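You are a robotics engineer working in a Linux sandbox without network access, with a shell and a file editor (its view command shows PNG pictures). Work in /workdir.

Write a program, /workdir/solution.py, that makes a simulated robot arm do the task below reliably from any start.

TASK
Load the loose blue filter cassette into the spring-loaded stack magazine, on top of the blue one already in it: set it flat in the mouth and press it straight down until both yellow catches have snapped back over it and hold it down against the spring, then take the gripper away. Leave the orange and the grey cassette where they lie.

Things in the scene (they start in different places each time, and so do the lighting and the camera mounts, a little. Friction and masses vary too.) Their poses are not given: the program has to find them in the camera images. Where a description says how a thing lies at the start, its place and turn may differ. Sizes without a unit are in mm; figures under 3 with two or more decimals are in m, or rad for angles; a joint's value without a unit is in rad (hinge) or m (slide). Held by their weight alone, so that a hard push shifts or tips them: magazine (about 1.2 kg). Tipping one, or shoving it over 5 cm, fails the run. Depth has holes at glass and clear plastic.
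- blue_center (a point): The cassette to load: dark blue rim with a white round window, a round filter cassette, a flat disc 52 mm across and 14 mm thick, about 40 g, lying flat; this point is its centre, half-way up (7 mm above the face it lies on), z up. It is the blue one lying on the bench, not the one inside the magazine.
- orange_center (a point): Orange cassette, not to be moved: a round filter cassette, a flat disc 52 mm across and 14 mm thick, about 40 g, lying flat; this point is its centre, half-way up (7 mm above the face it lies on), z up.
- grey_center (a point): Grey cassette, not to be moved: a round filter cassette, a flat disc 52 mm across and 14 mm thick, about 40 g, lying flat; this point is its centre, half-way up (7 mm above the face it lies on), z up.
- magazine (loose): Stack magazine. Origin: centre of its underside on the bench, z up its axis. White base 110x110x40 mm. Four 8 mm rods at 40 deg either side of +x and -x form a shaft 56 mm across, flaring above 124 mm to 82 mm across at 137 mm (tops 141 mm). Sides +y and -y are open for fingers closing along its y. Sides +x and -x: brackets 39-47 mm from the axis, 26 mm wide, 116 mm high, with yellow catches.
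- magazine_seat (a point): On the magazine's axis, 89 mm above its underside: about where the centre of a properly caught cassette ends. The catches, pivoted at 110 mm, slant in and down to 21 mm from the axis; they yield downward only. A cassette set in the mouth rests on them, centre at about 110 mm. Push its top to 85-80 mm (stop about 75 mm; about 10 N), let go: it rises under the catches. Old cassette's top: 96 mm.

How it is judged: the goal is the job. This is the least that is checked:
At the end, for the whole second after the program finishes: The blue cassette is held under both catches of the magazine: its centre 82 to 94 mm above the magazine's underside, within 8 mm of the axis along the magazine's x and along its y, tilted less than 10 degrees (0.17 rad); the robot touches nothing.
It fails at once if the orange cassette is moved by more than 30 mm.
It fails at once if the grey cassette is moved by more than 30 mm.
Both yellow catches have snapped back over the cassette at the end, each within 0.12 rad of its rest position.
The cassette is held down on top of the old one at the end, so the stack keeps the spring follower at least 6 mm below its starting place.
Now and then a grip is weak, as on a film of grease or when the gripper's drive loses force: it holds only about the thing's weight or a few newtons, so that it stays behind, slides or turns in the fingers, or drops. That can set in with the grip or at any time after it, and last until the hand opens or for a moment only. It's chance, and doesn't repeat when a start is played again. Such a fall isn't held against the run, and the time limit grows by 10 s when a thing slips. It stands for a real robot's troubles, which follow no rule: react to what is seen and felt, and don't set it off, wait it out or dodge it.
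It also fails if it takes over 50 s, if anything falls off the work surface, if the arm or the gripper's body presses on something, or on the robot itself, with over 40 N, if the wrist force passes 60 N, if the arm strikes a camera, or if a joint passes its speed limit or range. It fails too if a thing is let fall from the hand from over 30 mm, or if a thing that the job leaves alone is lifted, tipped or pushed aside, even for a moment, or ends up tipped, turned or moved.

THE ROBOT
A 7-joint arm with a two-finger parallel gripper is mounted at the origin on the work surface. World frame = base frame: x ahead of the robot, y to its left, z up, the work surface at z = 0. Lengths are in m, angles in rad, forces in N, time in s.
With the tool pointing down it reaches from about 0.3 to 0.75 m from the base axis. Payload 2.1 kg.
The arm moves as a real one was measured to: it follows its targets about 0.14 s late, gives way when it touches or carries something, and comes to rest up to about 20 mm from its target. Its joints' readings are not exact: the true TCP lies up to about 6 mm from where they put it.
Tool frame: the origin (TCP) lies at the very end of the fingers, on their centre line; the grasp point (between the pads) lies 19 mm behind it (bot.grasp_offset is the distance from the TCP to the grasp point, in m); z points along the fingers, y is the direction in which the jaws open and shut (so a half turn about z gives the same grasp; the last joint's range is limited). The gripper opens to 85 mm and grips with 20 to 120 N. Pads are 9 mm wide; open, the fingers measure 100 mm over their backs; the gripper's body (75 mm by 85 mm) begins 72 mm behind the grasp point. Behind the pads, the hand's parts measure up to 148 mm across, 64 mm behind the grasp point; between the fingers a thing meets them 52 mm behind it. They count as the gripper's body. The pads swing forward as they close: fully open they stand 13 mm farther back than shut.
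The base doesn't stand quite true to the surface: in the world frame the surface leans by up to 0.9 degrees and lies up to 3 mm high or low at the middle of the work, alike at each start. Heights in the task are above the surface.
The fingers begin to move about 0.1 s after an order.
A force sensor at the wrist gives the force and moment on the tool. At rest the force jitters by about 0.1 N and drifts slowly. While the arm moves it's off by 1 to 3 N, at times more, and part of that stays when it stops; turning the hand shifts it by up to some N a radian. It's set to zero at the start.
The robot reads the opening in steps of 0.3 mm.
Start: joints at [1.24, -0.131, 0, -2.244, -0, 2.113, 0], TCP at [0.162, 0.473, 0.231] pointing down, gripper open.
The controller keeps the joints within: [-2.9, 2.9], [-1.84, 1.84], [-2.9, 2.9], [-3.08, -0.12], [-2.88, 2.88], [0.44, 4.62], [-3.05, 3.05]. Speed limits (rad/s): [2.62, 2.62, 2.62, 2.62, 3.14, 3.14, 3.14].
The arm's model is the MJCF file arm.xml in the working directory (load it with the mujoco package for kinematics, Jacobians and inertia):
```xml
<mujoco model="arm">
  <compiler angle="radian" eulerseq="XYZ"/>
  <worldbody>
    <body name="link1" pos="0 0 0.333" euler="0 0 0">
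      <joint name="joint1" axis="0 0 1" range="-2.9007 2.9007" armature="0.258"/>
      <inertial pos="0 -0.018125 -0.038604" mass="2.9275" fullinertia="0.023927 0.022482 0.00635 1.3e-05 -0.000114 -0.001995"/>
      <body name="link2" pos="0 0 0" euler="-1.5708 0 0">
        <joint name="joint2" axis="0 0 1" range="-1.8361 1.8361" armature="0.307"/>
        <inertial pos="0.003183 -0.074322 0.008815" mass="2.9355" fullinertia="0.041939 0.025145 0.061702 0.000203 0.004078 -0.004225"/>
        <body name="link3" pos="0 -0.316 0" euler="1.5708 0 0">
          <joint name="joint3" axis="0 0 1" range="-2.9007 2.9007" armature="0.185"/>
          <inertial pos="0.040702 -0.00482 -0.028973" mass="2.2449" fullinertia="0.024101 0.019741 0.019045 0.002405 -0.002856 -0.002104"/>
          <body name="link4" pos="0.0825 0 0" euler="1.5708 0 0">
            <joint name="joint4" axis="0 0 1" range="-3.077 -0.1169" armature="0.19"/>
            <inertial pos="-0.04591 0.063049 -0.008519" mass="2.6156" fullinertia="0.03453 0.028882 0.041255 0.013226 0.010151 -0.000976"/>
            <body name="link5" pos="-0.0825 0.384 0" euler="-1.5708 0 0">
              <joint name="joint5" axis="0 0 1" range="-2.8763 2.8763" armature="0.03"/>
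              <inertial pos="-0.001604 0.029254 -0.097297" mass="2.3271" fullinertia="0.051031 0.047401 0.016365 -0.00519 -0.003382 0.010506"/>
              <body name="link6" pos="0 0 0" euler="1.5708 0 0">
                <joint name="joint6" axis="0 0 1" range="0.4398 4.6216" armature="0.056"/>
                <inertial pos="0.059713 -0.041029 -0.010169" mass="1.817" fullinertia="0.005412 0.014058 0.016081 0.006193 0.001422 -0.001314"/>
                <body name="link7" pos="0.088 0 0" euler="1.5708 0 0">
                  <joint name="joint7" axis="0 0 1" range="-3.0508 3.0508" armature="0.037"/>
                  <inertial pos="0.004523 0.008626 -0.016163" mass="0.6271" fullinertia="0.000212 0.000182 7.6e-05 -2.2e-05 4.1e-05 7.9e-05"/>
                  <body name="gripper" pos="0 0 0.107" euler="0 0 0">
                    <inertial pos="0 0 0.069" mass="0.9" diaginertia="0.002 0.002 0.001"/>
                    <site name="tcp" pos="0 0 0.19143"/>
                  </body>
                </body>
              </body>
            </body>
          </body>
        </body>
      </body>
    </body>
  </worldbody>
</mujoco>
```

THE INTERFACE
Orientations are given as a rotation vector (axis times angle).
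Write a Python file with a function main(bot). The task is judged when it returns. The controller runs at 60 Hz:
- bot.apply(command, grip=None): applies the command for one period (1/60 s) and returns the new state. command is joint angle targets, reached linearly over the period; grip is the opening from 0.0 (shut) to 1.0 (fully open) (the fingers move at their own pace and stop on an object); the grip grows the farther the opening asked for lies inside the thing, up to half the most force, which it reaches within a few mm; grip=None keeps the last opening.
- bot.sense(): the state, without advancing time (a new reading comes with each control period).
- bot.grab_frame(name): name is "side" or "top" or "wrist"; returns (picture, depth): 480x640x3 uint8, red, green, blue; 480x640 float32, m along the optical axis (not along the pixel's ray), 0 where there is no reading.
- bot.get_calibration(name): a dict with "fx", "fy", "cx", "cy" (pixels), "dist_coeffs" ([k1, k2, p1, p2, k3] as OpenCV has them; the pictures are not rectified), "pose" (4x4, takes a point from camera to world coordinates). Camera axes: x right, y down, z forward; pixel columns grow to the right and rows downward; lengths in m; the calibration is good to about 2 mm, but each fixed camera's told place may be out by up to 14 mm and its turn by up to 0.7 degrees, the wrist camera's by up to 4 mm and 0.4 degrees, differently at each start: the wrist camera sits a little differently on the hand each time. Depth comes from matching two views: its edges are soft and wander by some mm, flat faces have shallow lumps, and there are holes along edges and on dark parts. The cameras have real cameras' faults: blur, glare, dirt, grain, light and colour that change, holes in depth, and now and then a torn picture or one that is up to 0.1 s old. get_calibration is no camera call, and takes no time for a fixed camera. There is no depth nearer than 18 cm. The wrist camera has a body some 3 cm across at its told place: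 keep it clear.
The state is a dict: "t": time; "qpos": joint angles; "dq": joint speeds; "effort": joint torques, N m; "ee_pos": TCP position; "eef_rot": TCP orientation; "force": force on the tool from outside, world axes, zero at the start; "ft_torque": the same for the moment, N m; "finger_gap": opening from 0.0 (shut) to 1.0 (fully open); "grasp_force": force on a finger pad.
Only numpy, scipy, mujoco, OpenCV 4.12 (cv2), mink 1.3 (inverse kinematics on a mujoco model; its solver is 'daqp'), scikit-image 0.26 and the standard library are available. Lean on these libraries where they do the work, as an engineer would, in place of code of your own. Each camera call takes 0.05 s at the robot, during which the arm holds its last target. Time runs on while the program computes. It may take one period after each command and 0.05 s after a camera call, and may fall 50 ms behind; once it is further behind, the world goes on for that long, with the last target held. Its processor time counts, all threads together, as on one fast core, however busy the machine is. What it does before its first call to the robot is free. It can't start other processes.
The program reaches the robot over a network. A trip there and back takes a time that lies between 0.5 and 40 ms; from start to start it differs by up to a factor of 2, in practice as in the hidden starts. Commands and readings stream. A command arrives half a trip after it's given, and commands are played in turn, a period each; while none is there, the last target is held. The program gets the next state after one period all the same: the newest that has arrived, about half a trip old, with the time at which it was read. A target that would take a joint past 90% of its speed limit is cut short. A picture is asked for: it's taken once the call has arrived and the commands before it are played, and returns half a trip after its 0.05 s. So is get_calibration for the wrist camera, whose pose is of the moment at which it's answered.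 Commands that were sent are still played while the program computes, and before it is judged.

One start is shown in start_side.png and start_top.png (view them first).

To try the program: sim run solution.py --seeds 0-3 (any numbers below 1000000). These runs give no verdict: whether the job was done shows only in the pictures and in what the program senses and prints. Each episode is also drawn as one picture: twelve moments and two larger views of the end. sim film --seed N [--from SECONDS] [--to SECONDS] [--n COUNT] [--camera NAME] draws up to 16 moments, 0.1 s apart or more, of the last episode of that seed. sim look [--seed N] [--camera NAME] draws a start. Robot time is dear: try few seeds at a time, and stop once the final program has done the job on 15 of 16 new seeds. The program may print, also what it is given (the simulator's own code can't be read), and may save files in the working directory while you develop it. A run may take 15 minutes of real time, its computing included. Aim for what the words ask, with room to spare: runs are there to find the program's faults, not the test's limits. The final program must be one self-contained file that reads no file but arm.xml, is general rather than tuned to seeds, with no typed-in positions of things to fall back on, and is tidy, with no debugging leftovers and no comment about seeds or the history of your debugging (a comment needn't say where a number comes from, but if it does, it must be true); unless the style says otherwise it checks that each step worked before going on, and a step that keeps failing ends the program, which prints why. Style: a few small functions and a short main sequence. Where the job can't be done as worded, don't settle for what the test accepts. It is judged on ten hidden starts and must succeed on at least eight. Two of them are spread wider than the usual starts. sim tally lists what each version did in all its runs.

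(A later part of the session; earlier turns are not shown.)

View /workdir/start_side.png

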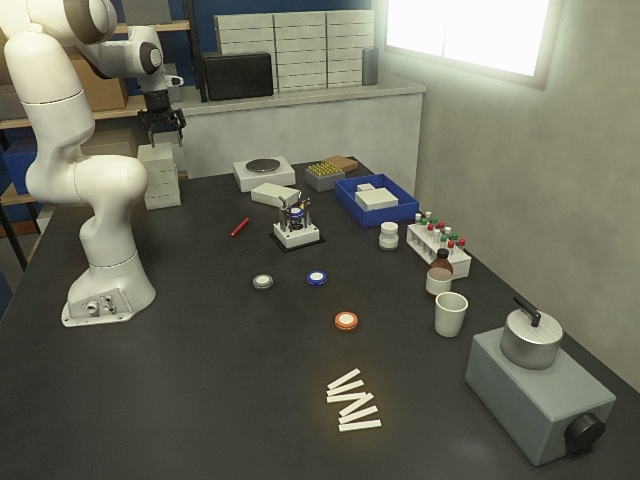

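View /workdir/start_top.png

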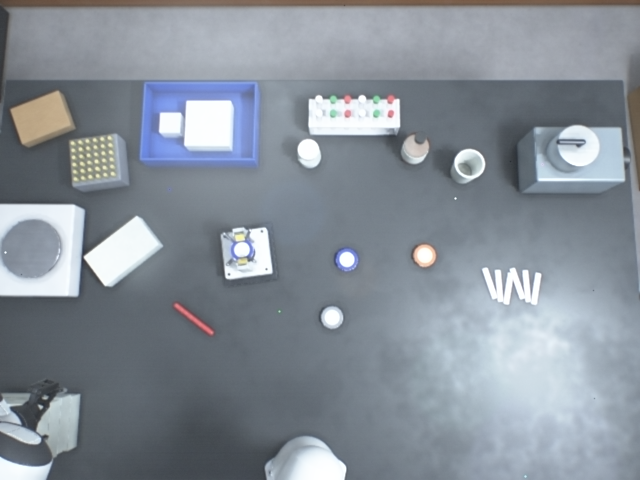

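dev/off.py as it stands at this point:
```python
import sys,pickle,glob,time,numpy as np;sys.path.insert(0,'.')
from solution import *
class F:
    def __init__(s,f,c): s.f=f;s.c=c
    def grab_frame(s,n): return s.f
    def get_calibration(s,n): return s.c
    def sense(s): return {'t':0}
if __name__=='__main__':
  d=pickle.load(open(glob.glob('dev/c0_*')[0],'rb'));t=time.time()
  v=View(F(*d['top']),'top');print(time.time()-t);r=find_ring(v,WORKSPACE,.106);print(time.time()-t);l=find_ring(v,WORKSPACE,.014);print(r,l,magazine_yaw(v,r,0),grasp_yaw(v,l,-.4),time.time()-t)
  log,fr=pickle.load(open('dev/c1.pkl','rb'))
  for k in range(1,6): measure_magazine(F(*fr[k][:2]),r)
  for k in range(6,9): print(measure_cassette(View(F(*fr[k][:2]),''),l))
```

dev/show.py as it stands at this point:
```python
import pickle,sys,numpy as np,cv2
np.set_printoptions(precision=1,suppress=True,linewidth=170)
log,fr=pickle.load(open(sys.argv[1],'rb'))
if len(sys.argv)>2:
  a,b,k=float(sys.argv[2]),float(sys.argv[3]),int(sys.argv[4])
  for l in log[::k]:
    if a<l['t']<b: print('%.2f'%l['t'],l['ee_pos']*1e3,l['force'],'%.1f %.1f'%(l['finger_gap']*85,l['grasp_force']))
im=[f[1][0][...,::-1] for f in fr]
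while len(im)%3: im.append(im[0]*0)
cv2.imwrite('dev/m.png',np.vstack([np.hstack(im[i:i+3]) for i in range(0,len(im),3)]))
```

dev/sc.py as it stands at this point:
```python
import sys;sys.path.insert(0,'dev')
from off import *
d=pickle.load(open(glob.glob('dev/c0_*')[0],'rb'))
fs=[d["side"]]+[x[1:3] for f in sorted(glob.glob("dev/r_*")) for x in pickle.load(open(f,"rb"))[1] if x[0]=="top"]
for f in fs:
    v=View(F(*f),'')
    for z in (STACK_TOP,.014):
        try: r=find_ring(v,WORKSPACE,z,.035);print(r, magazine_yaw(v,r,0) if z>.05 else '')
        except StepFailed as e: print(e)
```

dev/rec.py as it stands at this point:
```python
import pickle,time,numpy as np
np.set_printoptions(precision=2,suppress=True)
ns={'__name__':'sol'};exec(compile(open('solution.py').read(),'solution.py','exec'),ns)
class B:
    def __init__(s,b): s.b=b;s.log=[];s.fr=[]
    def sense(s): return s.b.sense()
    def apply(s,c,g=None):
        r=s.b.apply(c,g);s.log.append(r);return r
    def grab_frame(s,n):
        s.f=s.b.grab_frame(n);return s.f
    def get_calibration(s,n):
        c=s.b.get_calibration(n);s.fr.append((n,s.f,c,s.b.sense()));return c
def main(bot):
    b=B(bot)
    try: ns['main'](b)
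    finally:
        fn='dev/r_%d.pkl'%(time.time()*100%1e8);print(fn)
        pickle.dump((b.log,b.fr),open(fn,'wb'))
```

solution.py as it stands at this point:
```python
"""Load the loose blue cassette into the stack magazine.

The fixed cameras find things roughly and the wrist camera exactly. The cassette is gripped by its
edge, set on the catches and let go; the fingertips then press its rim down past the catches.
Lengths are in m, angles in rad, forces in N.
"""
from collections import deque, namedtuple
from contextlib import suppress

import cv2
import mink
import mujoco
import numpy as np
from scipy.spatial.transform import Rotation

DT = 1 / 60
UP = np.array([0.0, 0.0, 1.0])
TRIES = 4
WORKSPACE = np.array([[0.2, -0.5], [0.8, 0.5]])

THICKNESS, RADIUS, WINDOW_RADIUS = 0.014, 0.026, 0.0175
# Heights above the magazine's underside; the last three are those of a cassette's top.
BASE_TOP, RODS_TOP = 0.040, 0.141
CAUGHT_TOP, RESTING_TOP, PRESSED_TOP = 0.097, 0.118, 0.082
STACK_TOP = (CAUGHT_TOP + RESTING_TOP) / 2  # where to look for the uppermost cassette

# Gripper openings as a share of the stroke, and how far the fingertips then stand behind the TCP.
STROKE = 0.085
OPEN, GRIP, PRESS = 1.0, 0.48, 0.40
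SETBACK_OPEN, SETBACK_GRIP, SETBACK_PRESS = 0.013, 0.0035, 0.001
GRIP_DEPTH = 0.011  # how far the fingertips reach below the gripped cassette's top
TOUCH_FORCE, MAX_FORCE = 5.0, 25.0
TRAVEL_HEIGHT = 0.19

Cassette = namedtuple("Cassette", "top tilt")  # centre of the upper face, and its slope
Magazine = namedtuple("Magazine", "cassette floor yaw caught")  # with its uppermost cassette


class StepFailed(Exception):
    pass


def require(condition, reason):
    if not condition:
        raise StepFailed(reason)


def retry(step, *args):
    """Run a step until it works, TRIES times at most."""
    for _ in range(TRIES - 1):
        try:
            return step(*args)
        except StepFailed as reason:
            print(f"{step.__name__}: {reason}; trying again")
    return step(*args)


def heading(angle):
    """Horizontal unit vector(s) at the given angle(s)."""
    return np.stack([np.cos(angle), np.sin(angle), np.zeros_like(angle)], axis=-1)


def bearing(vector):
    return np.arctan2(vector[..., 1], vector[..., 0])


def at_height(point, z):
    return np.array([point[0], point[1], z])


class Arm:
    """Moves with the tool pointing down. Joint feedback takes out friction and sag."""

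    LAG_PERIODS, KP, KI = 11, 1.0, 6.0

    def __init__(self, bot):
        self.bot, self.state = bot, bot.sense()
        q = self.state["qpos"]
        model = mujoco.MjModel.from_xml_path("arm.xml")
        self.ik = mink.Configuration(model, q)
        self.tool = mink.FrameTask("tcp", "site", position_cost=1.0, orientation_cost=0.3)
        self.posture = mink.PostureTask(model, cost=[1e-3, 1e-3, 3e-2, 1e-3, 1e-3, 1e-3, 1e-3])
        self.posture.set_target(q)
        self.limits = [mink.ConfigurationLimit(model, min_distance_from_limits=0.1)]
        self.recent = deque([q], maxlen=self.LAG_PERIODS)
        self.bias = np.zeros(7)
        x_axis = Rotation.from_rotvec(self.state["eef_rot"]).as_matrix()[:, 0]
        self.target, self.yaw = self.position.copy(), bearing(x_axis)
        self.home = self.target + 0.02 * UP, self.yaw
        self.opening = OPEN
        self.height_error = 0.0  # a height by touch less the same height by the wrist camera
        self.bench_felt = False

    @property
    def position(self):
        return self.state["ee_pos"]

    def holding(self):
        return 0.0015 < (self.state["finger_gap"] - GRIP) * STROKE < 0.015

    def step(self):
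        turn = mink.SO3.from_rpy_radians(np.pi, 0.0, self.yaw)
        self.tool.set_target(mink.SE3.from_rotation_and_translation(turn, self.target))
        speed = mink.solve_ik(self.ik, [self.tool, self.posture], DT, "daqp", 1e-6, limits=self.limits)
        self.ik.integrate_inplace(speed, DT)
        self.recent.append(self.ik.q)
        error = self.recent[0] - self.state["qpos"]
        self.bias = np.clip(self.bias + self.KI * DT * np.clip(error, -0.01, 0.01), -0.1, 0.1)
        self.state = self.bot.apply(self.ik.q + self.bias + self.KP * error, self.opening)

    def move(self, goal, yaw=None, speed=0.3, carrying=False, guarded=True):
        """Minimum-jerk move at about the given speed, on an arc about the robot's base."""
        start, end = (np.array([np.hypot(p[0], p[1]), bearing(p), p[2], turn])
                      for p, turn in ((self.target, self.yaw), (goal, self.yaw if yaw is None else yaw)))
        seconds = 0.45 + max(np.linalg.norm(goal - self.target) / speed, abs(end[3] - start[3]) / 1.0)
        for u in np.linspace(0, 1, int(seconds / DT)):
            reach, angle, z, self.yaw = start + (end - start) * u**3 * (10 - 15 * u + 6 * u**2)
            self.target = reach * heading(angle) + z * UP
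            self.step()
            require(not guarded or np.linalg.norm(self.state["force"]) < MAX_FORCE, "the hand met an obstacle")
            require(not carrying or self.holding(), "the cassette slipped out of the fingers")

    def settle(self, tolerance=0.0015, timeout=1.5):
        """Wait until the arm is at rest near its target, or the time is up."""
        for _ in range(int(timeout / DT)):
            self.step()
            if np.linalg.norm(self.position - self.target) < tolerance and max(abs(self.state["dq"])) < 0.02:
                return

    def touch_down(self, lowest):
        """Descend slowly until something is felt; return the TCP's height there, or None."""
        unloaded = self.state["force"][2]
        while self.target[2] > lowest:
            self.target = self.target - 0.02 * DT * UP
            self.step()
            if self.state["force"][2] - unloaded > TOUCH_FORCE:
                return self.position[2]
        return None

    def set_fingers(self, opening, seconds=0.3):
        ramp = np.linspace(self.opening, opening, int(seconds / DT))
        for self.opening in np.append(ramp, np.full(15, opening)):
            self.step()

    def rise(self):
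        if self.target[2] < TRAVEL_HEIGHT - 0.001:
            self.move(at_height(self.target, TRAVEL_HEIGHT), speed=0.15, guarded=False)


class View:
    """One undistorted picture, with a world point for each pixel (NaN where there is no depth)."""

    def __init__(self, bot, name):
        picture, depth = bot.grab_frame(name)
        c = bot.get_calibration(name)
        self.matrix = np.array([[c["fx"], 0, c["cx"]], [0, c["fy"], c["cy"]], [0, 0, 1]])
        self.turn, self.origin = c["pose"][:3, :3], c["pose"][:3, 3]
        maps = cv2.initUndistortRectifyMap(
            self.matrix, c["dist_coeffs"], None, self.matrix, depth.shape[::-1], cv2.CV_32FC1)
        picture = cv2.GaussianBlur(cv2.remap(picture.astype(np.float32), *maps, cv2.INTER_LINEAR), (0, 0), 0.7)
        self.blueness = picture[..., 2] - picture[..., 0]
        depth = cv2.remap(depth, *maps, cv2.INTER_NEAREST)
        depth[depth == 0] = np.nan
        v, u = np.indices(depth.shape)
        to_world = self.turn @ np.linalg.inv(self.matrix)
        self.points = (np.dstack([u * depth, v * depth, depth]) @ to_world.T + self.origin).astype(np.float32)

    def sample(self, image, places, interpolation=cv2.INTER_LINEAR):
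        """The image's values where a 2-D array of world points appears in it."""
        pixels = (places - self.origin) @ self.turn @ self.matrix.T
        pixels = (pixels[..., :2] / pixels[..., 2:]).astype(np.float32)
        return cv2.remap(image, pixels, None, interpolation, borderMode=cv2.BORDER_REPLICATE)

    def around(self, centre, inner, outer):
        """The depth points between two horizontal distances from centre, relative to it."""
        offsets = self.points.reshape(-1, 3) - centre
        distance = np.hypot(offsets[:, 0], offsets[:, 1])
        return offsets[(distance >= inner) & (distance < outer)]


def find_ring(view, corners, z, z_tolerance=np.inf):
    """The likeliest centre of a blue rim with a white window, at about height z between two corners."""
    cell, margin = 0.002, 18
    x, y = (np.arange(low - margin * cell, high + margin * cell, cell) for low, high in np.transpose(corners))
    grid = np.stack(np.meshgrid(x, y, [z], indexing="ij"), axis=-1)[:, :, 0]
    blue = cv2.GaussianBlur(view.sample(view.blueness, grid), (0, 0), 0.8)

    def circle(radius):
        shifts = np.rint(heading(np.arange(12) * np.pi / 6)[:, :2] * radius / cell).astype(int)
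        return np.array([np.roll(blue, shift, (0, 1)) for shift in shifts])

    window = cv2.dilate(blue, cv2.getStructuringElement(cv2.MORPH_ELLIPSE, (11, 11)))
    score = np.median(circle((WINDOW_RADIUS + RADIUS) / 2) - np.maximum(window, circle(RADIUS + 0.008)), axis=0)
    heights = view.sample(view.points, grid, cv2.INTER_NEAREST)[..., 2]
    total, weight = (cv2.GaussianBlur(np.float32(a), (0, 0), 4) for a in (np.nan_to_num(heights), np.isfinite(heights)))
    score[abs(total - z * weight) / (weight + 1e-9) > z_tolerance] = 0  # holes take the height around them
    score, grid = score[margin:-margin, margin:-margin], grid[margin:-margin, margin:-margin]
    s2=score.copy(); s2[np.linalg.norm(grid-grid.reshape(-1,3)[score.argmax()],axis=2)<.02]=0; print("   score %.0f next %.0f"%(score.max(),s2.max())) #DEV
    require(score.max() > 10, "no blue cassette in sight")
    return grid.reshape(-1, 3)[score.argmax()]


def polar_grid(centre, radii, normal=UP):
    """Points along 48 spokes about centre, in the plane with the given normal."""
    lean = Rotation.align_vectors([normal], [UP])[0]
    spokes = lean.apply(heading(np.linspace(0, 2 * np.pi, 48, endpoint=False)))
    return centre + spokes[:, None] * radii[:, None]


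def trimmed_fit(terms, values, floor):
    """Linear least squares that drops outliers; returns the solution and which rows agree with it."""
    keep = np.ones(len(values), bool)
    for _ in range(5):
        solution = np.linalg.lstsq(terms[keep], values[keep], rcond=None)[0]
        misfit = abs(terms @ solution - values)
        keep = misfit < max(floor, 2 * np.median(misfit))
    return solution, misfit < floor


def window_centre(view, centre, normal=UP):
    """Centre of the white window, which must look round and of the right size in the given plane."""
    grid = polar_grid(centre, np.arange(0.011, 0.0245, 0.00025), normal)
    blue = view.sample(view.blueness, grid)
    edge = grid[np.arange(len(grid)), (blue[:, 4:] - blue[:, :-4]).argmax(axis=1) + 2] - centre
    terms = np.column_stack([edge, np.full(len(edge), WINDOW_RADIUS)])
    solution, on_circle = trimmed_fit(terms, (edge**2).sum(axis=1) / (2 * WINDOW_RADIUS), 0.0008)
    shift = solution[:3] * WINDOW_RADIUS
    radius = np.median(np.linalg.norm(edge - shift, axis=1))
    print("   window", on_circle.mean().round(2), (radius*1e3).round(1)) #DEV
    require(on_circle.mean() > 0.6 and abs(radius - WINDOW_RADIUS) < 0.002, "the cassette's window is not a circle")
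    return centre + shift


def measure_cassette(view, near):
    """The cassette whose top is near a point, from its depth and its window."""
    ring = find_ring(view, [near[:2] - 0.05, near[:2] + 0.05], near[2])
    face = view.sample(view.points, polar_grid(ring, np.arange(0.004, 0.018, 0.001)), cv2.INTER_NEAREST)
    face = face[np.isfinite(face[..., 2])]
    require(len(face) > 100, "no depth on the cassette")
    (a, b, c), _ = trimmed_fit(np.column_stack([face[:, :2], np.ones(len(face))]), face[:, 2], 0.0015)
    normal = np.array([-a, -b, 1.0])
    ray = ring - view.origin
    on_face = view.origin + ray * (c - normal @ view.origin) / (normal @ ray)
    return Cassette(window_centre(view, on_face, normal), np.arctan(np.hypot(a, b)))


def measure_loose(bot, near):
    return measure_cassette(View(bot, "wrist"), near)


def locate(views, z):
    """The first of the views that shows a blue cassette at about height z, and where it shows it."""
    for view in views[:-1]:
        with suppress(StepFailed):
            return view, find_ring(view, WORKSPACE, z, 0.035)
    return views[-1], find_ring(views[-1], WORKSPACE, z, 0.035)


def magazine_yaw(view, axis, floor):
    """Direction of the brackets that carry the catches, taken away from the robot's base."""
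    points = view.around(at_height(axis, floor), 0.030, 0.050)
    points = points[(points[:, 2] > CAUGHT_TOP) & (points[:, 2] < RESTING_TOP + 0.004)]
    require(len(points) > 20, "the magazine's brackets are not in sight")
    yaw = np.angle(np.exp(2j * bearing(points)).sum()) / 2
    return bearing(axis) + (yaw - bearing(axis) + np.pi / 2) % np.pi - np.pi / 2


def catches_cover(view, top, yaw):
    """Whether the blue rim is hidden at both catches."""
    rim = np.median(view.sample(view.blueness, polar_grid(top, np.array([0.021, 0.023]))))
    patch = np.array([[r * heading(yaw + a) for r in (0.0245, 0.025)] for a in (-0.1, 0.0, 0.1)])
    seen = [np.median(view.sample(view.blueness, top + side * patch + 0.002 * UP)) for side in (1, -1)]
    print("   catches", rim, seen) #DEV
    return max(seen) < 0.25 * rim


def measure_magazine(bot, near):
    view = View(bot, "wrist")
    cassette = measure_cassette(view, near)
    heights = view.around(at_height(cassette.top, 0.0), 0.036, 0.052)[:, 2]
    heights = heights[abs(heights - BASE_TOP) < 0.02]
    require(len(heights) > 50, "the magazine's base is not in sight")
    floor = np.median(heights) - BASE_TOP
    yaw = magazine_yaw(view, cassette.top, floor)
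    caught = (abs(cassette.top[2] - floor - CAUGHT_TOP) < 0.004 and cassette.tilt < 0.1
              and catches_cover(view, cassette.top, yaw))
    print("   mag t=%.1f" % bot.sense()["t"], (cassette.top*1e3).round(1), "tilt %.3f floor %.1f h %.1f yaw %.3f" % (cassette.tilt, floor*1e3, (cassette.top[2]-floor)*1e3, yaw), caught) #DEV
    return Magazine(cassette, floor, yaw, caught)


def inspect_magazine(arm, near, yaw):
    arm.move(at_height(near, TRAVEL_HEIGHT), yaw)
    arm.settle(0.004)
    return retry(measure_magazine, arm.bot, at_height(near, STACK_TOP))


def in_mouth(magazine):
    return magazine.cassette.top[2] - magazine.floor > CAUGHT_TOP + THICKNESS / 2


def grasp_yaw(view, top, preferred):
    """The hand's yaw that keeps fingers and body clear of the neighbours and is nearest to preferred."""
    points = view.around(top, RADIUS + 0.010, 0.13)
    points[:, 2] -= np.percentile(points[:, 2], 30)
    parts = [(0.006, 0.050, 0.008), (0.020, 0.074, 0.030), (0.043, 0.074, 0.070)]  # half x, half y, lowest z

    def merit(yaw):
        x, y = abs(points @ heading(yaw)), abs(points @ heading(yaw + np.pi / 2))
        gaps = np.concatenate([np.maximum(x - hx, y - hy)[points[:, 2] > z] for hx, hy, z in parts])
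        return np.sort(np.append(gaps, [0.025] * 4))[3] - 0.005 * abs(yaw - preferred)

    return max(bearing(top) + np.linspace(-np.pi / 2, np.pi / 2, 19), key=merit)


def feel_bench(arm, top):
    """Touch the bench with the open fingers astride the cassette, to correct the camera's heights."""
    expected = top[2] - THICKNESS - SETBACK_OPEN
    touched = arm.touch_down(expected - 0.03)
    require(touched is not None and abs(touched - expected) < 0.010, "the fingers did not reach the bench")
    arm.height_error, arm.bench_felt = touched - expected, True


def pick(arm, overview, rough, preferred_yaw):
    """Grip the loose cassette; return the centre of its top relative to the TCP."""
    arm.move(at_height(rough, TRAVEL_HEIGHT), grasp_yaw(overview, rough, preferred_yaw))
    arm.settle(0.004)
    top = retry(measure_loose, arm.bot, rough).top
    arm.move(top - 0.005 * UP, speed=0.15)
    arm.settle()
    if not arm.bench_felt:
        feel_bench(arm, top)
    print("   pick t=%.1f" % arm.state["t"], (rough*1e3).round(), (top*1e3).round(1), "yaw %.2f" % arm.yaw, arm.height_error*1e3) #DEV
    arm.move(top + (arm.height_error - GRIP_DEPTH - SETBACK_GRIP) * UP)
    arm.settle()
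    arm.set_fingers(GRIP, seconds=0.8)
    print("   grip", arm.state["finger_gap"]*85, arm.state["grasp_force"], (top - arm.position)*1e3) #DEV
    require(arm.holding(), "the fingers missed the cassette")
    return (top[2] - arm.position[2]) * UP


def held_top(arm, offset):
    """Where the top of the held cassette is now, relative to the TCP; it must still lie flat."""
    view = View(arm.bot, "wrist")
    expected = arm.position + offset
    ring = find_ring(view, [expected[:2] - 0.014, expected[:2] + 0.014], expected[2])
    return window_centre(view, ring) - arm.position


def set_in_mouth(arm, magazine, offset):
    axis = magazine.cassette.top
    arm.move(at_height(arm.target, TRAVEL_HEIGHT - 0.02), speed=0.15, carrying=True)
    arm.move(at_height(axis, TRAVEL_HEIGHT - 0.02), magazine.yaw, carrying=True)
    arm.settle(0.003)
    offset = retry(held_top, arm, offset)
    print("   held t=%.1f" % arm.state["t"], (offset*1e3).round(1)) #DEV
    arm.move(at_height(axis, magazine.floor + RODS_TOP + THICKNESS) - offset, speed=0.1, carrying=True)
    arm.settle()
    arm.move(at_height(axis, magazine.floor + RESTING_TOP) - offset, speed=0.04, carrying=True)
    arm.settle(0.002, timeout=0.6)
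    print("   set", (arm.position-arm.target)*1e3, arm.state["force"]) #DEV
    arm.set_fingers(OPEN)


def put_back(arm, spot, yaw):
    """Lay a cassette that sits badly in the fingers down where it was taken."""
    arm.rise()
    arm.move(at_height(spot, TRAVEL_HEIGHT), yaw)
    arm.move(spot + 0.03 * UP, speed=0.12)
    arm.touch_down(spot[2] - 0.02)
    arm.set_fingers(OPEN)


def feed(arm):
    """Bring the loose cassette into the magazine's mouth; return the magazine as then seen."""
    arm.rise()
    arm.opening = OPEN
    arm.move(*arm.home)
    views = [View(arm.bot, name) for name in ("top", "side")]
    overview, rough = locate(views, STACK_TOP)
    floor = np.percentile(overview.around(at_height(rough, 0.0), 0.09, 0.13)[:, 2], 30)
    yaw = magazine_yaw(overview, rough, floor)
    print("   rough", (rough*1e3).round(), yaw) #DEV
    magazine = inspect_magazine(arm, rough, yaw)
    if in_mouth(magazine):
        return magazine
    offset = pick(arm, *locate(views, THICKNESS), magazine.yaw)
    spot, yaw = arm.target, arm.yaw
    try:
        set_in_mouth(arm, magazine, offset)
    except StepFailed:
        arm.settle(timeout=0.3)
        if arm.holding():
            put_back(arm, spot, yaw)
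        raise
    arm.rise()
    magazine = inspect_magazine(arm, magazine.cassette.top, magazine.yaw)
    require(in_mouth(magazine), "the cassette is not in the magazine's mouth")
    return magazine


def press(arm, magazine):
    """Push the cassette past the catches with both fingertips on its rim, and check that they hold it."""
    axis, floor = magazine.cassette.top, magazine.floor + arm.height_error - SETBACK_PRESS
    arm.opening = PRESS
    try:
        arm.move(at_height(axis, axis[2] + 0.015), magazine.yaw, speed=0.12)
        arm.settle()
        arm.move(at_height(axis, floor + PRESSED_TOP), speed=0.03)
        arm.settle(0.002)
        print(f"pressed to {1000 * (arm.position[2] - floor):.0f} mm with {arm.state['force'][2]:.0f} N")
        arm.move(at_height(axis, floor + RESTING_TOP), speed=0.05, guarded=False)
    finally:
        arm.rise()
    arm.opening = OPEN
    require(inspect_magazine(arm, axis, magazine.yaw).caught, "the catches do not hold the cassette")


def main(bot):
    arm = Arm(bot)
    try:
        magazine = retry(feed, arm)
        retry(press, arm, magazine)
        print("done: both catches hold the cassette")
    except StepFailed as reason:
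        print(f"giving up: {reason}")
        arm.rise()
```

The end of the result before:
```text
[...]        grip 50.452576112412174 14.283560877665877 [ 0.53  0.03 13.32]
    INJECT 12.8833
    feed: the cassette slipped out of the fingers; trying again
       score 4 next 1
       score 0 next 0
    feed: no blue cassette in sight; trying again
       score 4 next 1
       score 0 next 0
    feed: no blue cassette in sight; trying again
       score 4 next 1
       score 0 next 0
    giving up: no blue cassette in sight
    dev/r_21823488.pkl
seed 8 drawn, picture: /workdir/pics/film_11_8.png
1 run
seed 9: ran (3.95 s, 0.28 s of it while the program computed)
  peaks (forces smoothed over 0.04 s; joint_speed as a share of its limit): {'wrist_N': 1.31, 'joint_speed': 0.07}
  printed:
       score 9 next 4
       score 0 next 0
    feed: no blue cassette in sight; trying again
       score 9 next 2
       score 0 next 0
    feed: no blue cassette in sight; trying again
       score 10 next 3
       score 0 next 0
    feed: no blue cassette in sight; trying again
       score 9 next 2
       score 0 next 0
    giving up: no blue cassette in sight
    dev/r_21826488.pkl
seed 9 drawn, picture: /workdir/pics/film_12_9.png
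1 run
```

```bash
cd /workdir; python - <<'E'
import sys;sys.path.insert(0,'dev')
from off import *
o=[]
for fn,k in [('dev/r_21823488.pkl',0),('dev/r_21823488.pkl',-2),('dev/r_21826488.pkl',0)]:
    log,fr=pickle.load(open(fn,'rb'));im,dep=fr[k][1]
    z=cv2.applyColorMap(np.clip((1.4-dep)/.3*255,0,255).astype(np.uint8),cv2.COLORMAP_TURBO);z[dep==0]=0
    o.append(np.vstack([im[...,::-1],cv2.resize(im[150:330,60:300,::-1],(640,480),interpolation=cv2.INTER_CUBIC),cv2.resize(z[150:330,60:300],(640,480),interpolation=0)]))
cv2.imwrite('dev/m.png',np.hstack(o))
E
sim film --seed 8 --from 12 --to 15 --n 8 --camera wrist
```

View /workdir/dev/m.png

```text
picture: /workdir/pics/part_0_8.png
```

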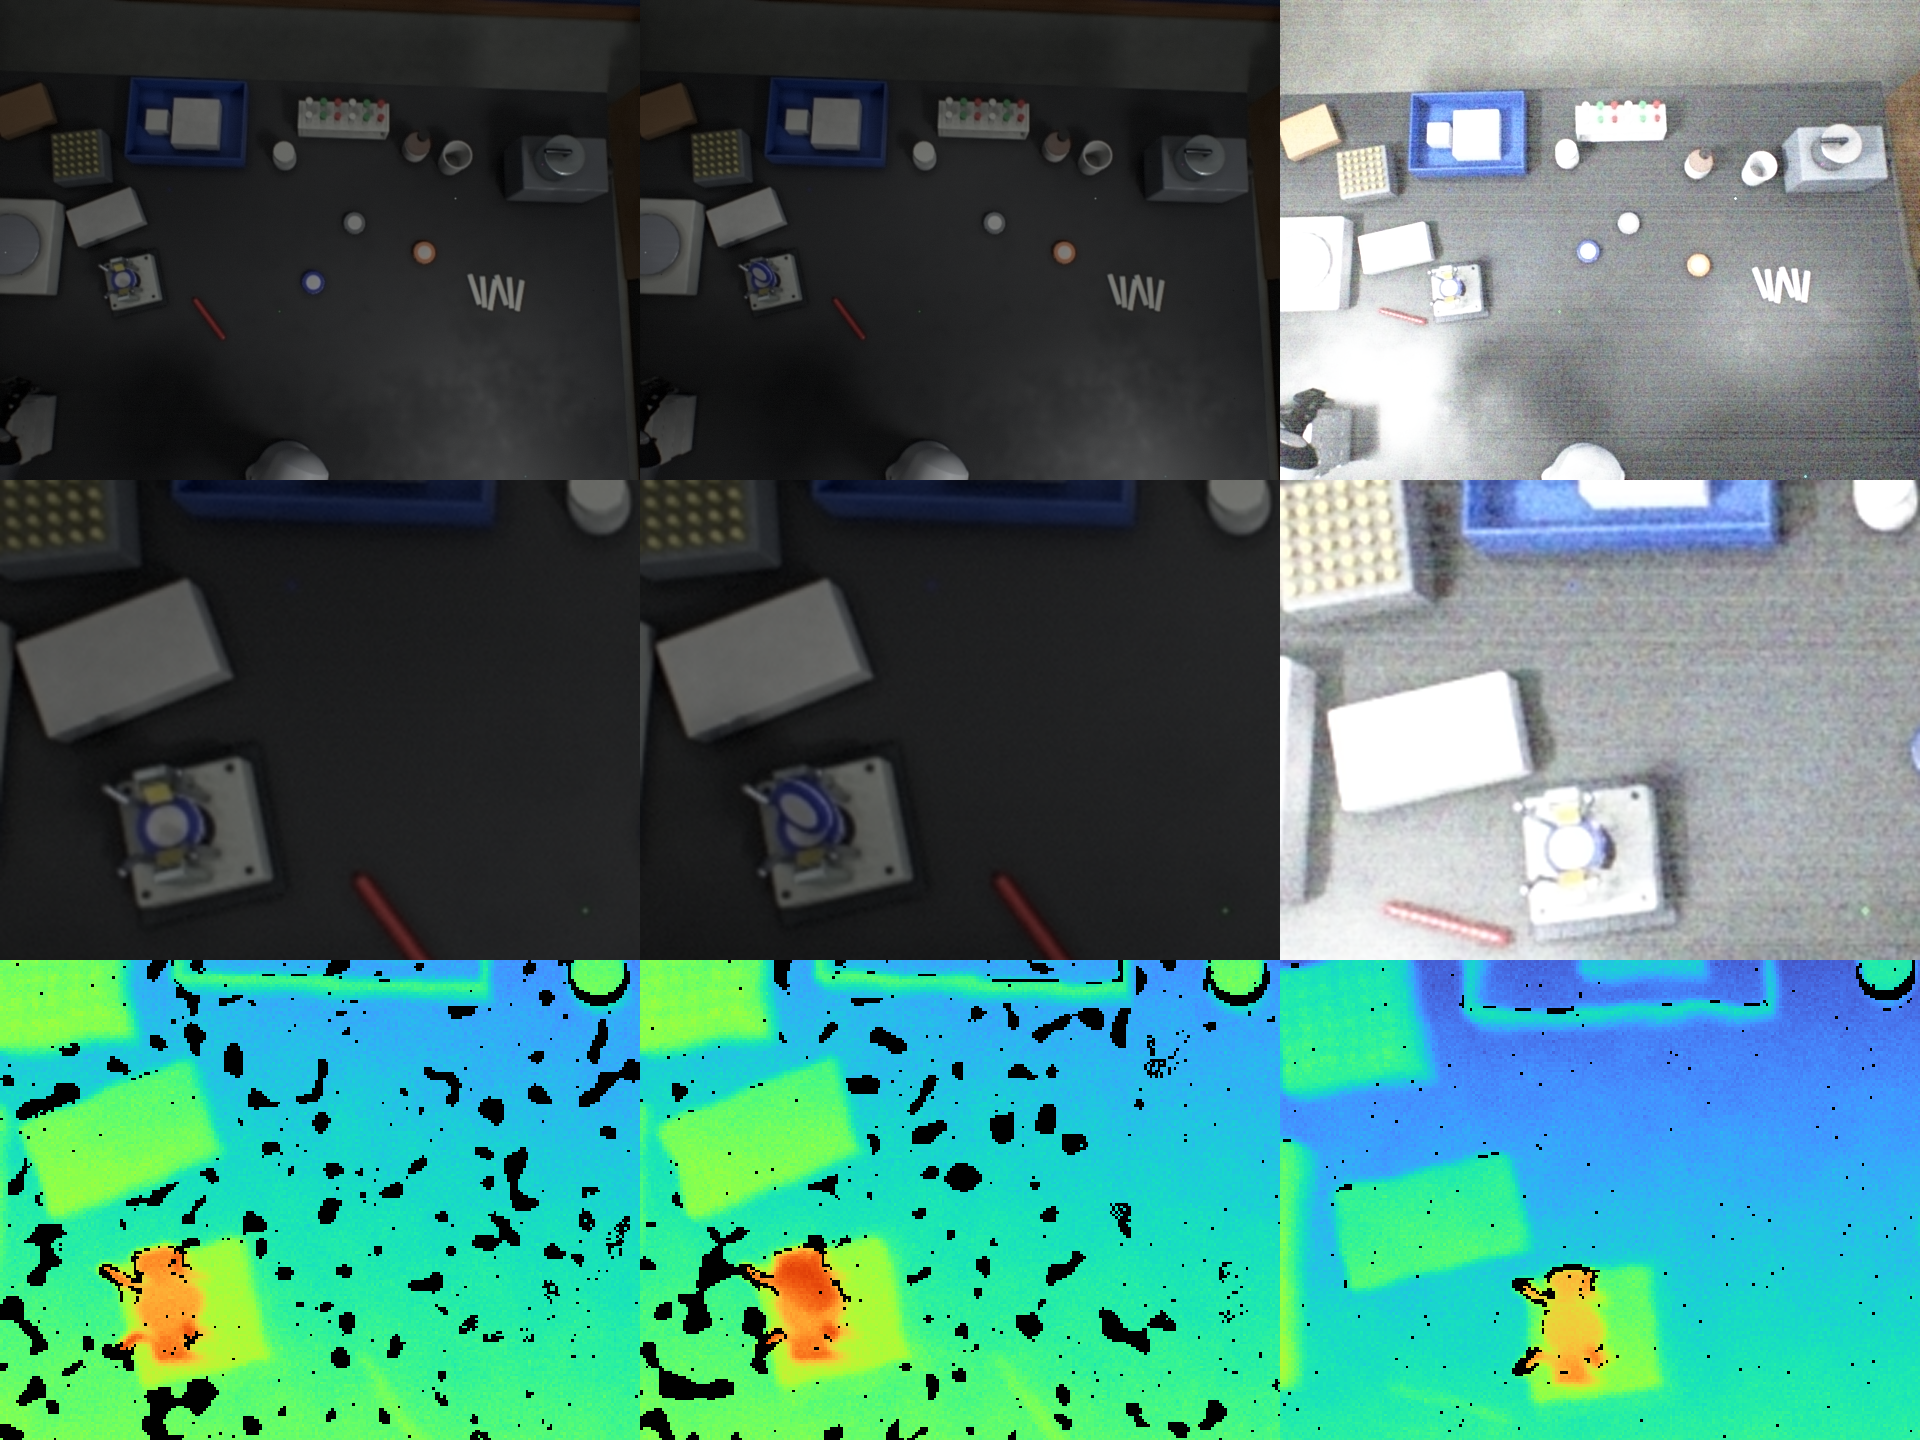

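```bash
cd /workdir; python dev/show.py dev/r_21823488.pkl 8.6 13.2 10
python - <<'E'
s=open('solution.py').read()
def rep(a,b):
    global s
    assert s.count(a)==1,a
    s=s.replace(a,b)
a=s.index("def locate(");b=s.index("def magazine_yaw")
s=s[:a]+s[b:]
rep("def catches_cover(",'''def find_magazine(view):
    """Rough axis and yaw of the magazine, by its shape alone: a free-standing column on a low base."""
    cell = 0.004
    points = view.points.reshape(-1, 3)
    points = points[((points[:, :2] > WORKSPACE[0]) & (points[:, :2] < WORKSPACE[1])).all(axis=1)]
    floor = np.median(points[:, 2])
    edges = [np.arange(low, high, cell) for low, high in WORKSPACE.T]
    distance = np.hypot(*np.mgrid[-22:23, -22:23]) * cell

    def cover(low, high, inner, outer):
        """The share of a ring about each cell that has points between two heights."""
        layer = points[(points[:, 2] > floor + low) & (points[:, 2] < floor + high)]
        filled = np.float32(np.histogram2d(layer[:, 0], layer[:, 1], edges)[0] > 0)
        ring = np.float32((distance >= inner) & (distance < outer))
        return cv2.filter2D(filled, -1, ring / ring.sum(), borderType=cv2.BORDER_CONSTANT)

    score = cover(0.08, 0.15, 0.0, RADIUS) * cover(0.03, 0.05, 0.036, 0.06) - cover(0.08, 1.0, 0.065, 0.088)
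    i, j = np.unravel_index(score.argmax(), score.shape)
    s2=score.copy(); s2[max(i-15,0):i+15,max(j-15,0):j+15]=0; print("   shape %.2f next %.2f"%(score.max(),s2.max())) #DEV
    require(score[i, j] > 0.15, "no magazine in sight")
    axis = np.array([edges[0][i] + cell / 2, edges[1][j] + cell / 2, floor])
    column = view.around(axis, 0.0, 0.06)
    axis[:2] += column[column[:, 2] > 0.08, :2].mean(axis=0)
    return axis, magazine_yaw(view, axis, floor)


def find_loose(top, side):
    """Where the loose cassette lies, and the view that shows it."""
    try:
        return top, find_ring(top, WORKSPACE, THICKNESS, 0.035)
    except StepFailed:
        return side, find_ring(side, WORKSPACE, THICKNESS, 0.035)


def catches_cover(''')
rep("from contextlib import suppress\n","")
a=s.index("    views = [View");b=s.index('    print("   rough"')
s=s[:a]+'''    top, side = View(arm.bot, "top"), View(arm.bot, "side")
    rough, yaw = find_magazine(top)
'''+s[b:]
rep("*locate(views, THICKNESS)","*find_loose(top, side)")
rep("[near[:2] - 0.05, near[:2] + 0.05]","[near[:2] - 0.06, near[:2] + 0.06]")
open('solution.py','w').write(s)
E
cat > dev/sc.py <<'E'
import sys;sys.path.insert(0,'dev')
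from off import *
np.set_printoptions(precision=3)
for f in sorted(glob.glob('dev/r_*')):
  fr=pickle.load(open(f,'rb'))[1]
  for x in fr[:2]:
    if x[0]=='wrist': continue
    v=View(F(*x[1:3]),'');print(f[-12:],x[0],int(x[1][0].mean()),end=' ')
    if x[0]=='top': print(find_magazine(v),end=' ')
    try: print(find_ring(v,WORKSPACE,.014,.035),'@')
    except StepFailed as e: print(e,'@')
E
python dev/sc.py | tr '\n@' ' \n'
```

```text
8.65 [434.9 -49.1  -5.7] [-0.4  1.5  0.1] 85.1 0.0
8.82 [435.3 -49.2  -4.2] [-0.2  1.7 -0.1] 85.1 0.0
8.98 [435.5 -49.2  -3.8] [-0.3  1.7  0. ] 82.1 0.0
9.15 [435.6 -49.2  -3.7] [-0.1  1.7 -0. ] 72.5 0.0
9.32 [435.8 -49.2  -3.4] [-0.1  1.5  0.1] 63.3 0.0
9.48 [436.  -49.2  -3.1] [-0.5  1.3  0.3] 53.7 0.2
9.65 [436.1 -49.2  -1.9] [-0.3  1.7 -0.1] 47.7 61.7
9.82 [435.6 -49.2  -2.2] [-0.2  1.5 -0.3] 49.9 19.5
9.98 [435.  -49.1  -2.4] [-0.3  1.2 -0.8] 50.7 11.7
10.15 [435.  -49.1  -2.4] [-0.   1.4 -0.7] 50.7 11.6
10.32 [435.  -49.1   0.9] [ 0.1  1.6 -1.7] 50.7 11.6
10.48 [435.3 -49.1  19.5] [-0.6  1.2 -2.2] 50.7 11.6
10.65 [436.2 -49.2  52.1] [ 0.   1.7 -0.1] 50.7 11.6
10.82 [434.2 -48.9  86.5] [-0.6  1.3 -0.5] 50.7 11.6
10.98 [433.5 -48.7 118.5] [-1.1  1.8 -0.4] 50.7 11.6
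11.15 [435.2 -48.8 146.2] [-0.2  2.   0. ] 50.7 11.6
11.32 [435.4 -48.8 163.1] [-0.2  1.3  0.5] 50.7 11.6
11.48 [435.3 -48.8 168.9] [-0.3  1.3 -0.5] 50.7 11.6
11.65 [435.5 -48.8 169.6] [-0.1  1.2 -0.9] 50.7 11.6
11.82 [436.8 -45.3 170.5] [-0.5  0.1 -0.4] 50.7 11.6
11.98 [442.3 -28.5 173.7] [ 0.   0.8 -0. ] 50.7 11.6
12.15 [455.5   7.3 175.2] [-1.6  1.4  0. ] 50.7 11.6
12.32 [471.4  60.6 173.4] [-0.3  1.7  0.1] 50.7 11.6
12.48 [480.2 129.2 171.4] [1.5 1.1 0.8] 50.7 11.6
12.65 [476.4 204.5 170.2] [-0.6  1.4 -0.4] 50.7 11.6
12.82 [463.1 273.1 170. ] [ 0.1  2.  -0. ] 50.7 11.6
12.98 [446.8 325.9 169.8] [-1.   2.1 -1. ] 50.7 11.6
13.15 [433.9 359.1 169.7] [-0.1  2.2  0.3] 55.4 0.0
21752791.pkl top 119    shape 0.59 next 0.04 (array([0.592, 0.118, 0.002]), np.float64(-0.4994828166717069))    score 65 next 4 [ 0.478 -0.124  0.014] 
 21766770.pkl top 108    shape 0.62 next 0.02 (array([0.598, 0.279, 0.002]), np.float64(0.0011786024863504885))    score 60 next 3 [0.538 0.006 0.014] 
 21767031.pkl top 122    shape 0.58 next 0.02 (array([ 0.581,  0.131, -0.012]), np.float64(-0.43038617317911765))    score 56 next 4 [ 0.574 -0.256  0.014] 
 21767191.pkl top 90    shape 0.58 next 0.03 (array([ 0.62 ,  0.289, -0.006]), np.float64(0.05511312640514454))    score 41 next 4 [ 0.678 -0.118  0.014] 
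 21767775.pkl top 106    shape 0.55 next 0.03 (array([0.56 , 0.254, 0.009]), np.float64(-0.4166845880285972))    score 56 next 5 [ 0.544 -0.278  0.014] 
 21790061.pkl top 145    shape 0.53 next 0.02 (array([ 0.497,  0.286, -0.006]), np.float64(-0.2596931800409472))    score 54 next 8 [ 0.464 -0.21   0.014] 
 21790061.pkl side 132    score 52 next 1 [ 0.46  -0.208  0.014] 
 21802111.pkl top 112    shape 0.56 next 0.02 (array([0.495, 0.261, 0.002]), np.float64(-0.11928291119907675))    score 54 next 4 [ 0.49  -0.298  0.014] 
 21802111.pkl side 48    score 28 next 1 [ 0.498 -0.284  0.014] 
 21812823.pkl top 116    shape 0.51 next 0.02 (array([ 0.44 ,  0.33 , -0.001]), np.float64(-0.1853168981630111))    score 62 next 5 [ 0.512 -0.142  0.014] 
 21812823.pkl side 111    score 49 next 1 [ 0.504 -0.136  0.014] 
 21823488.pkl top 36    shape 0.56 next 0.02 (array([0.428, 0.37 , 0.006]), np.float64(0.21719520985748808))    score 28 next 1 [ 0.438 -0.056  0.014] 
 21823488.pkl side 109    score 53 next 1 [ 0.436 -0.072  0.014] 
 21826488.pkl top 168    shape 0.56 next 0.03 (array([0.443, 0.297, 0.003]), np.float64(0.07184101438887192))    score 40 next 4 [ 0.532 -0.02   0.014] 
 21826488.pkl side 113    score 45 next 1 [ 0.504 -0.024  0.014]
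```

```bash
cd /workdir; python - <<'E'
import subprocess,cv2,numpy as np
ims=[]
for s in range(8,38):
    p=subprocess.run(['sim','look','--seed',str(s),'--camera','wrist'],capture_output=True,text=True).stdout.split()[-1]
    im=cv2.imread(p);t=cv2.resize(im,(320,240),interpolation=cv2.INTER_AREA);cv2.putText(t,'%d m%d'%(s,im.mean()),(5,25),0,.8,(0,0,255),2);ims.append(t)
cv2.imwrite('dev/m.png',np.vstack([np.hstack(ims[i:i+6]) for i in range(0,30,6)]))
E
```

View /workdir/dev/m.png

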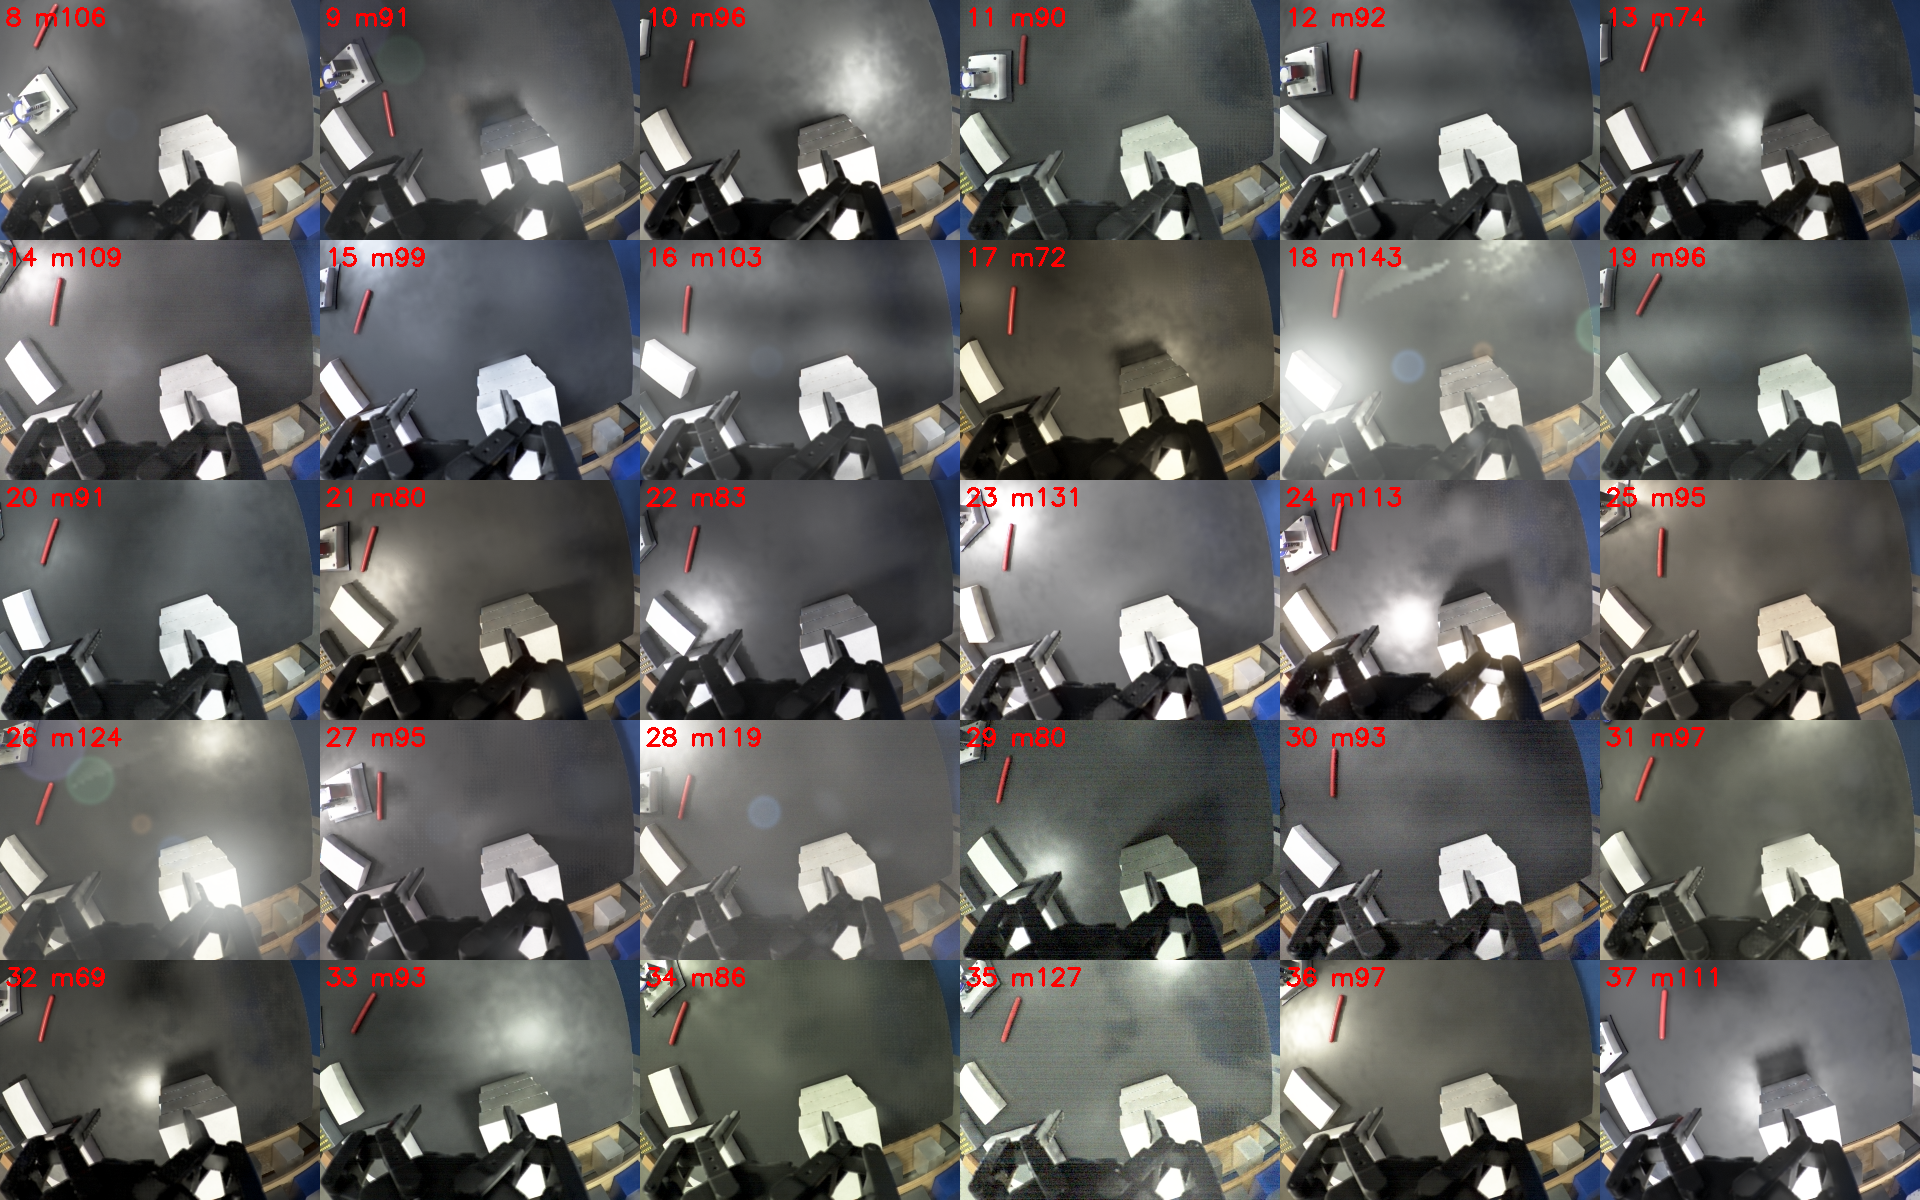

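```bash
cd /workdir; sim run dev/rec.py --seeds 9,17,18,29,35
```

```text
seed 9: ran (35.92 s, 0.25 s of it while the program computed)
  peaks (forces smoothed over 0.04 s; joint_speed as a share of its limit): {'wrist_N': 13.7, 'joint_speed': 0.4}
  printed:
       shape 0.56 next 0.03
       rough [443. 297.   3.] 0.07184101438887192
       score 81 next 2
       window 0.9 17.1
       catches 93.09483 [np.float32(-112.00877), np.float32(-111.72609)]
       mag t=2.5 [427.3 292.   96. ] tilt 0.003 floor -0.3 h 96.3 yaw 0.135 True
       score 40 next 4
       score 102 next 0
       window 1.0 17.2
       pick t=7.3 [532. -20.  14.] [513.6 -22.6  12.1] yaw 0.49 0.11082283720113828
    feed: the hand met an obstacle; trying again
       shape 0.54 next 0.03
       rough [443. 297.   3.] 0.046762506933125
       score 81 next 3
       window 0.9 17.0
       catches 93.185715 [np.float32(-113.332794), np.float32(-110.9021)]
       mag t=13.6 [427.4 292.   95.9] tilt 0.003 floor -0.3 h 96.2 yaw 0.128 True
       score 38 next 5
       score 106 next 0
       window 1.0 17.2
       pick t=17.2 [536. -18.  14.] [514.9 -21.7  12.2] yaw 0.14 0.11082283720113828
       grip 47.72540983606557 61.74160838127136 [-0.36  0.01 13.27]
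       score 62 next 0
       window 1.0 17.3
       held t=23.1 [-0.2  3.2 13.3]
       set [0.42 0.36 1.45] [-0.71 -0.56 -0.63]
       score 105 next 2
       window 1.0 17.3
       mag t=28.4 [427.1 292.7 118.5] tilt 0.022 floor -0.3 h 118.8 yaw 0.132 False
    pressed to 83 mm with 7 N
       score 79 next 0
       window 0.92 17.1
       catches 98.51303 [np.float32(-120.257545), np.float32(-97.708855)]
       mag t=34.5 [428.9 293.4  97. ] tilt 0.013 floor -0.5 h 97.5 yaw 0.122 True
    done: both catches hold the cassette
    dev/r_21858955.pkl
seed 17: ran (26.58 s, 0.07 s of it while the program computed)
  peaks (forces smoothed over 0.04 s; joint_speed as a share of its limit): {'wrist_N': 7.46, 'joint_speed': 0.3}
  printed:
       shape 0.61 next 0.02
       rough [603. 188.  -0.] -0.013191684863909536
       score 78 next 2
       window 0.88 17.0
       catches 67.874855 [np.float32(-138.24734), np.float32(-146.96417)]
       mag t=3.1 [614.1 172.7  99. ] tilt 0.015 floor 2.9 h 96.1 yaw 0.083 True
       score 65 next 5
       score 107 next 0
       window 1.0 17.3
       pick t=8.1 [ 488. -194.   14.] [ 495.  -208.6   12.4] yaw -0.03 -1.4998667096380713
       grip 47.45269320843091 61.61554276943207 [ 0.    0.1  15.06]
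       score 69 next 0
       window 1.0 17.4
       held t=14.0 [ 0.6  0.5 15.1]
       set [-0.24  0.38  1.17] [ 0.32  0.07 -0.11]
       score 109 next 3
       window 1.0 17.4
       mag t=19.2 [613.5 173.9 121.7] tilt 0.024 floor 2.8 h 118.9 yaw 0.073 False
    pressed to 82 mm with 8 N
       score 88 next 2
       window 0.83 17.2
       catches 75.74579 [np.float32(-152.59137), np.float32(-126.105316)]
       mag t=25.3 [615.7 174.1 100.1] tilt 0.017 floor 2.7 h 97.4 yaw 0.082 True
    done: both catches hold the cassette
    dev/r_21857527.pkl
seed 18: ran (25.91 s, 0.07 s of it while the program computed)
  peaks (forces smoothed over 0.04 s; joint_speed as a share of its limit): {'wrist_N': 7.36, 'joint_speed': 0.62}
  printed:
       shape 0.56 next 0.03
       rough [619. 214. -16.] -0.10954294454479019
       score 58 next 2
       window 0.92 16.9
       catches 60.49009 [np.float32(-89.392975), np.float32(-103.279594)]
       mag t=3.0 [612.6 202.6  99.5] tilt 0.010 floor 3.5 h 96.1 yaw -0.068 True
       score 31 next 3
       score 94 next 0
       window 1.0 17.2
       pick t=7.9 [524. -84.  14.] [512.  -92.9  14.3] yaw 1.06 -2.488048799855116
       grip 47.72540983606557 61.73768788576126 [ 0.09  0.05 16.01]
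       score 40 next 0
       window 1.0 17.2
       held t=13.7 [-0.9  2.2 16. ]
       set [0.05 0.05 1.05] [0.65 0.21 0.  ]
       score 80 next 2
       window 1.0 17.2
       mag t=18.6 [612.8 202.9 122.1] tilt 0.027 floor 3.4 h 118.7 yaw -0.072 False
    pressed to 82 mm with 7 N
       score 68 next 2
       window 0.85 17.1
       catches 67.695816 [np.float32(-91.72859), np.float32(-80.99313)]
       mag t=24.6 [615.  203.1 100.9] tilt 0.009 floor 3.4 h 97.4 yaw -0.069 True
    done: both catches hold the cassette
    dev/r_21857054.pkl
seed 29: ran (27.54 s, 0.14 s of it while the program computed)
  peaks (forces smoothed over 0.04 s; joint_speed as a share of its limit): {'wrist_N': 7.1, 'joint_speed': 0.38}
  printed:
       shape 0.55 next 0.02
       rough [455. 109. -13.] -0.35032715881512555
       score 93 next 3
       window 0.85 17.1
       catches 110.41547 [np.float32(-88.106415), np.float32(-132.64609)]
       mag t=2.9 [459.5 107.1  96.4] tilt 0.022 floor 0.4 h 96.0 yaw -0.360 True
       score 57 next 2
       score 116 next 1
       window 1.0 17.3
       pick t=8.2 [ 520. -284.   14.] [ 518.8 -287.7   12.2] yaw 0.02 -1.811559194945812
       grip 50.72529274004683 7.303750174760353 [ 0.25 -0.01 15.39]
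       score 90 next 0
       window 1.0 17.4
       held t=14.2 [ 0.7  1.3 15.4]
       set [0.4  0.27 1.01] [-0.7  -1.38  1.23]
       score 117 next 1
       window 1.0 17.2
       mag t=20.0 [459.1 108.5 118.9] tilt 0.060 floor 0.3 h 118.6 yaw -0.357 False
    pressed to 83 mm with 7 N
       score 95 next 3
       window 0.9 17.2
       catches 106.84073 [np.float32(-83.777466), np.float32(-133.33557)]
       mag t=26.2 [460.5 108.8  97.8] tilt 0.005 floor 0.3 h 97.5 yaw -0.366 True
    done: both catches hold the cassette
    dev/r_21857856.pkl
seed 35: ran (26.13 s, 0.14 s of it while the program computed)
  peaks (forces smoothed over 0.04 s; joint_speed as a share of its limit): {'wrist_N': 9.84, 'joint_speed': 0.55}
  printed:
       shape 0.60 next 0.02
       rough [441. 133.   7.] 0.29759947526899433
       score 95 next 6
       window 0.92 17.3
       catches 104.48903 [np.float32(-93.629395), np.float32(-103.39334)]
       mag t=2.7 [438.9 131.7  92.8] tilt 0.016 floor -3.4 h 96.2 yaw 0.252 True
       score 56 next 4
       score 105 next 1
       window 1.0 17.6
       pick t=7.5 [696. -76.  14.] [695.2 -79.9  11.9] yaw 1.29 1.8810196645825898
       grip 47.72540983606557 61.6153621673584 [-0.01  0.17 11.56]
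       score 109 next 0
       window 1.0 17.4
       held t=13.3 [-1.   2.4 11.6]
       set [0.57 0.18 1.36] [-0.52  0.06  0.09]
       score 109 next 1
       window 1.0 17.5
       mag t=18.6 [439.5 132.4 114.9] tilt 0.046 floor -3.7 h 118.6 yaw 0.251 False
    pressed to 83 mm with 8 N
       score 88 next 9
       window 0.83 17.5
       catches 106.12602 [np.float32(-93.77789), np.float32(-76.864075)]
       mag t=24.8 [441.9 132.1  93.8] tilt 0.006 floor -3.6 h 97.4 yaw 0.258 True
    done: both catches hold the cassette
    dev/r_21862100.pkl
seed 9 drawn, picture: /workdir/pics/film_17_9.png
seed 17 drawn, picture: /workdir/pics/film_17_17.png
seed 18 drawn, picture: /workdir/pics/film_17_18.png
seed 29 drawn, picture: /workdir/pics/film_17_29.png
seed 35 drawn, picture: /workdir/pics/film_17_35.png
5 run
```

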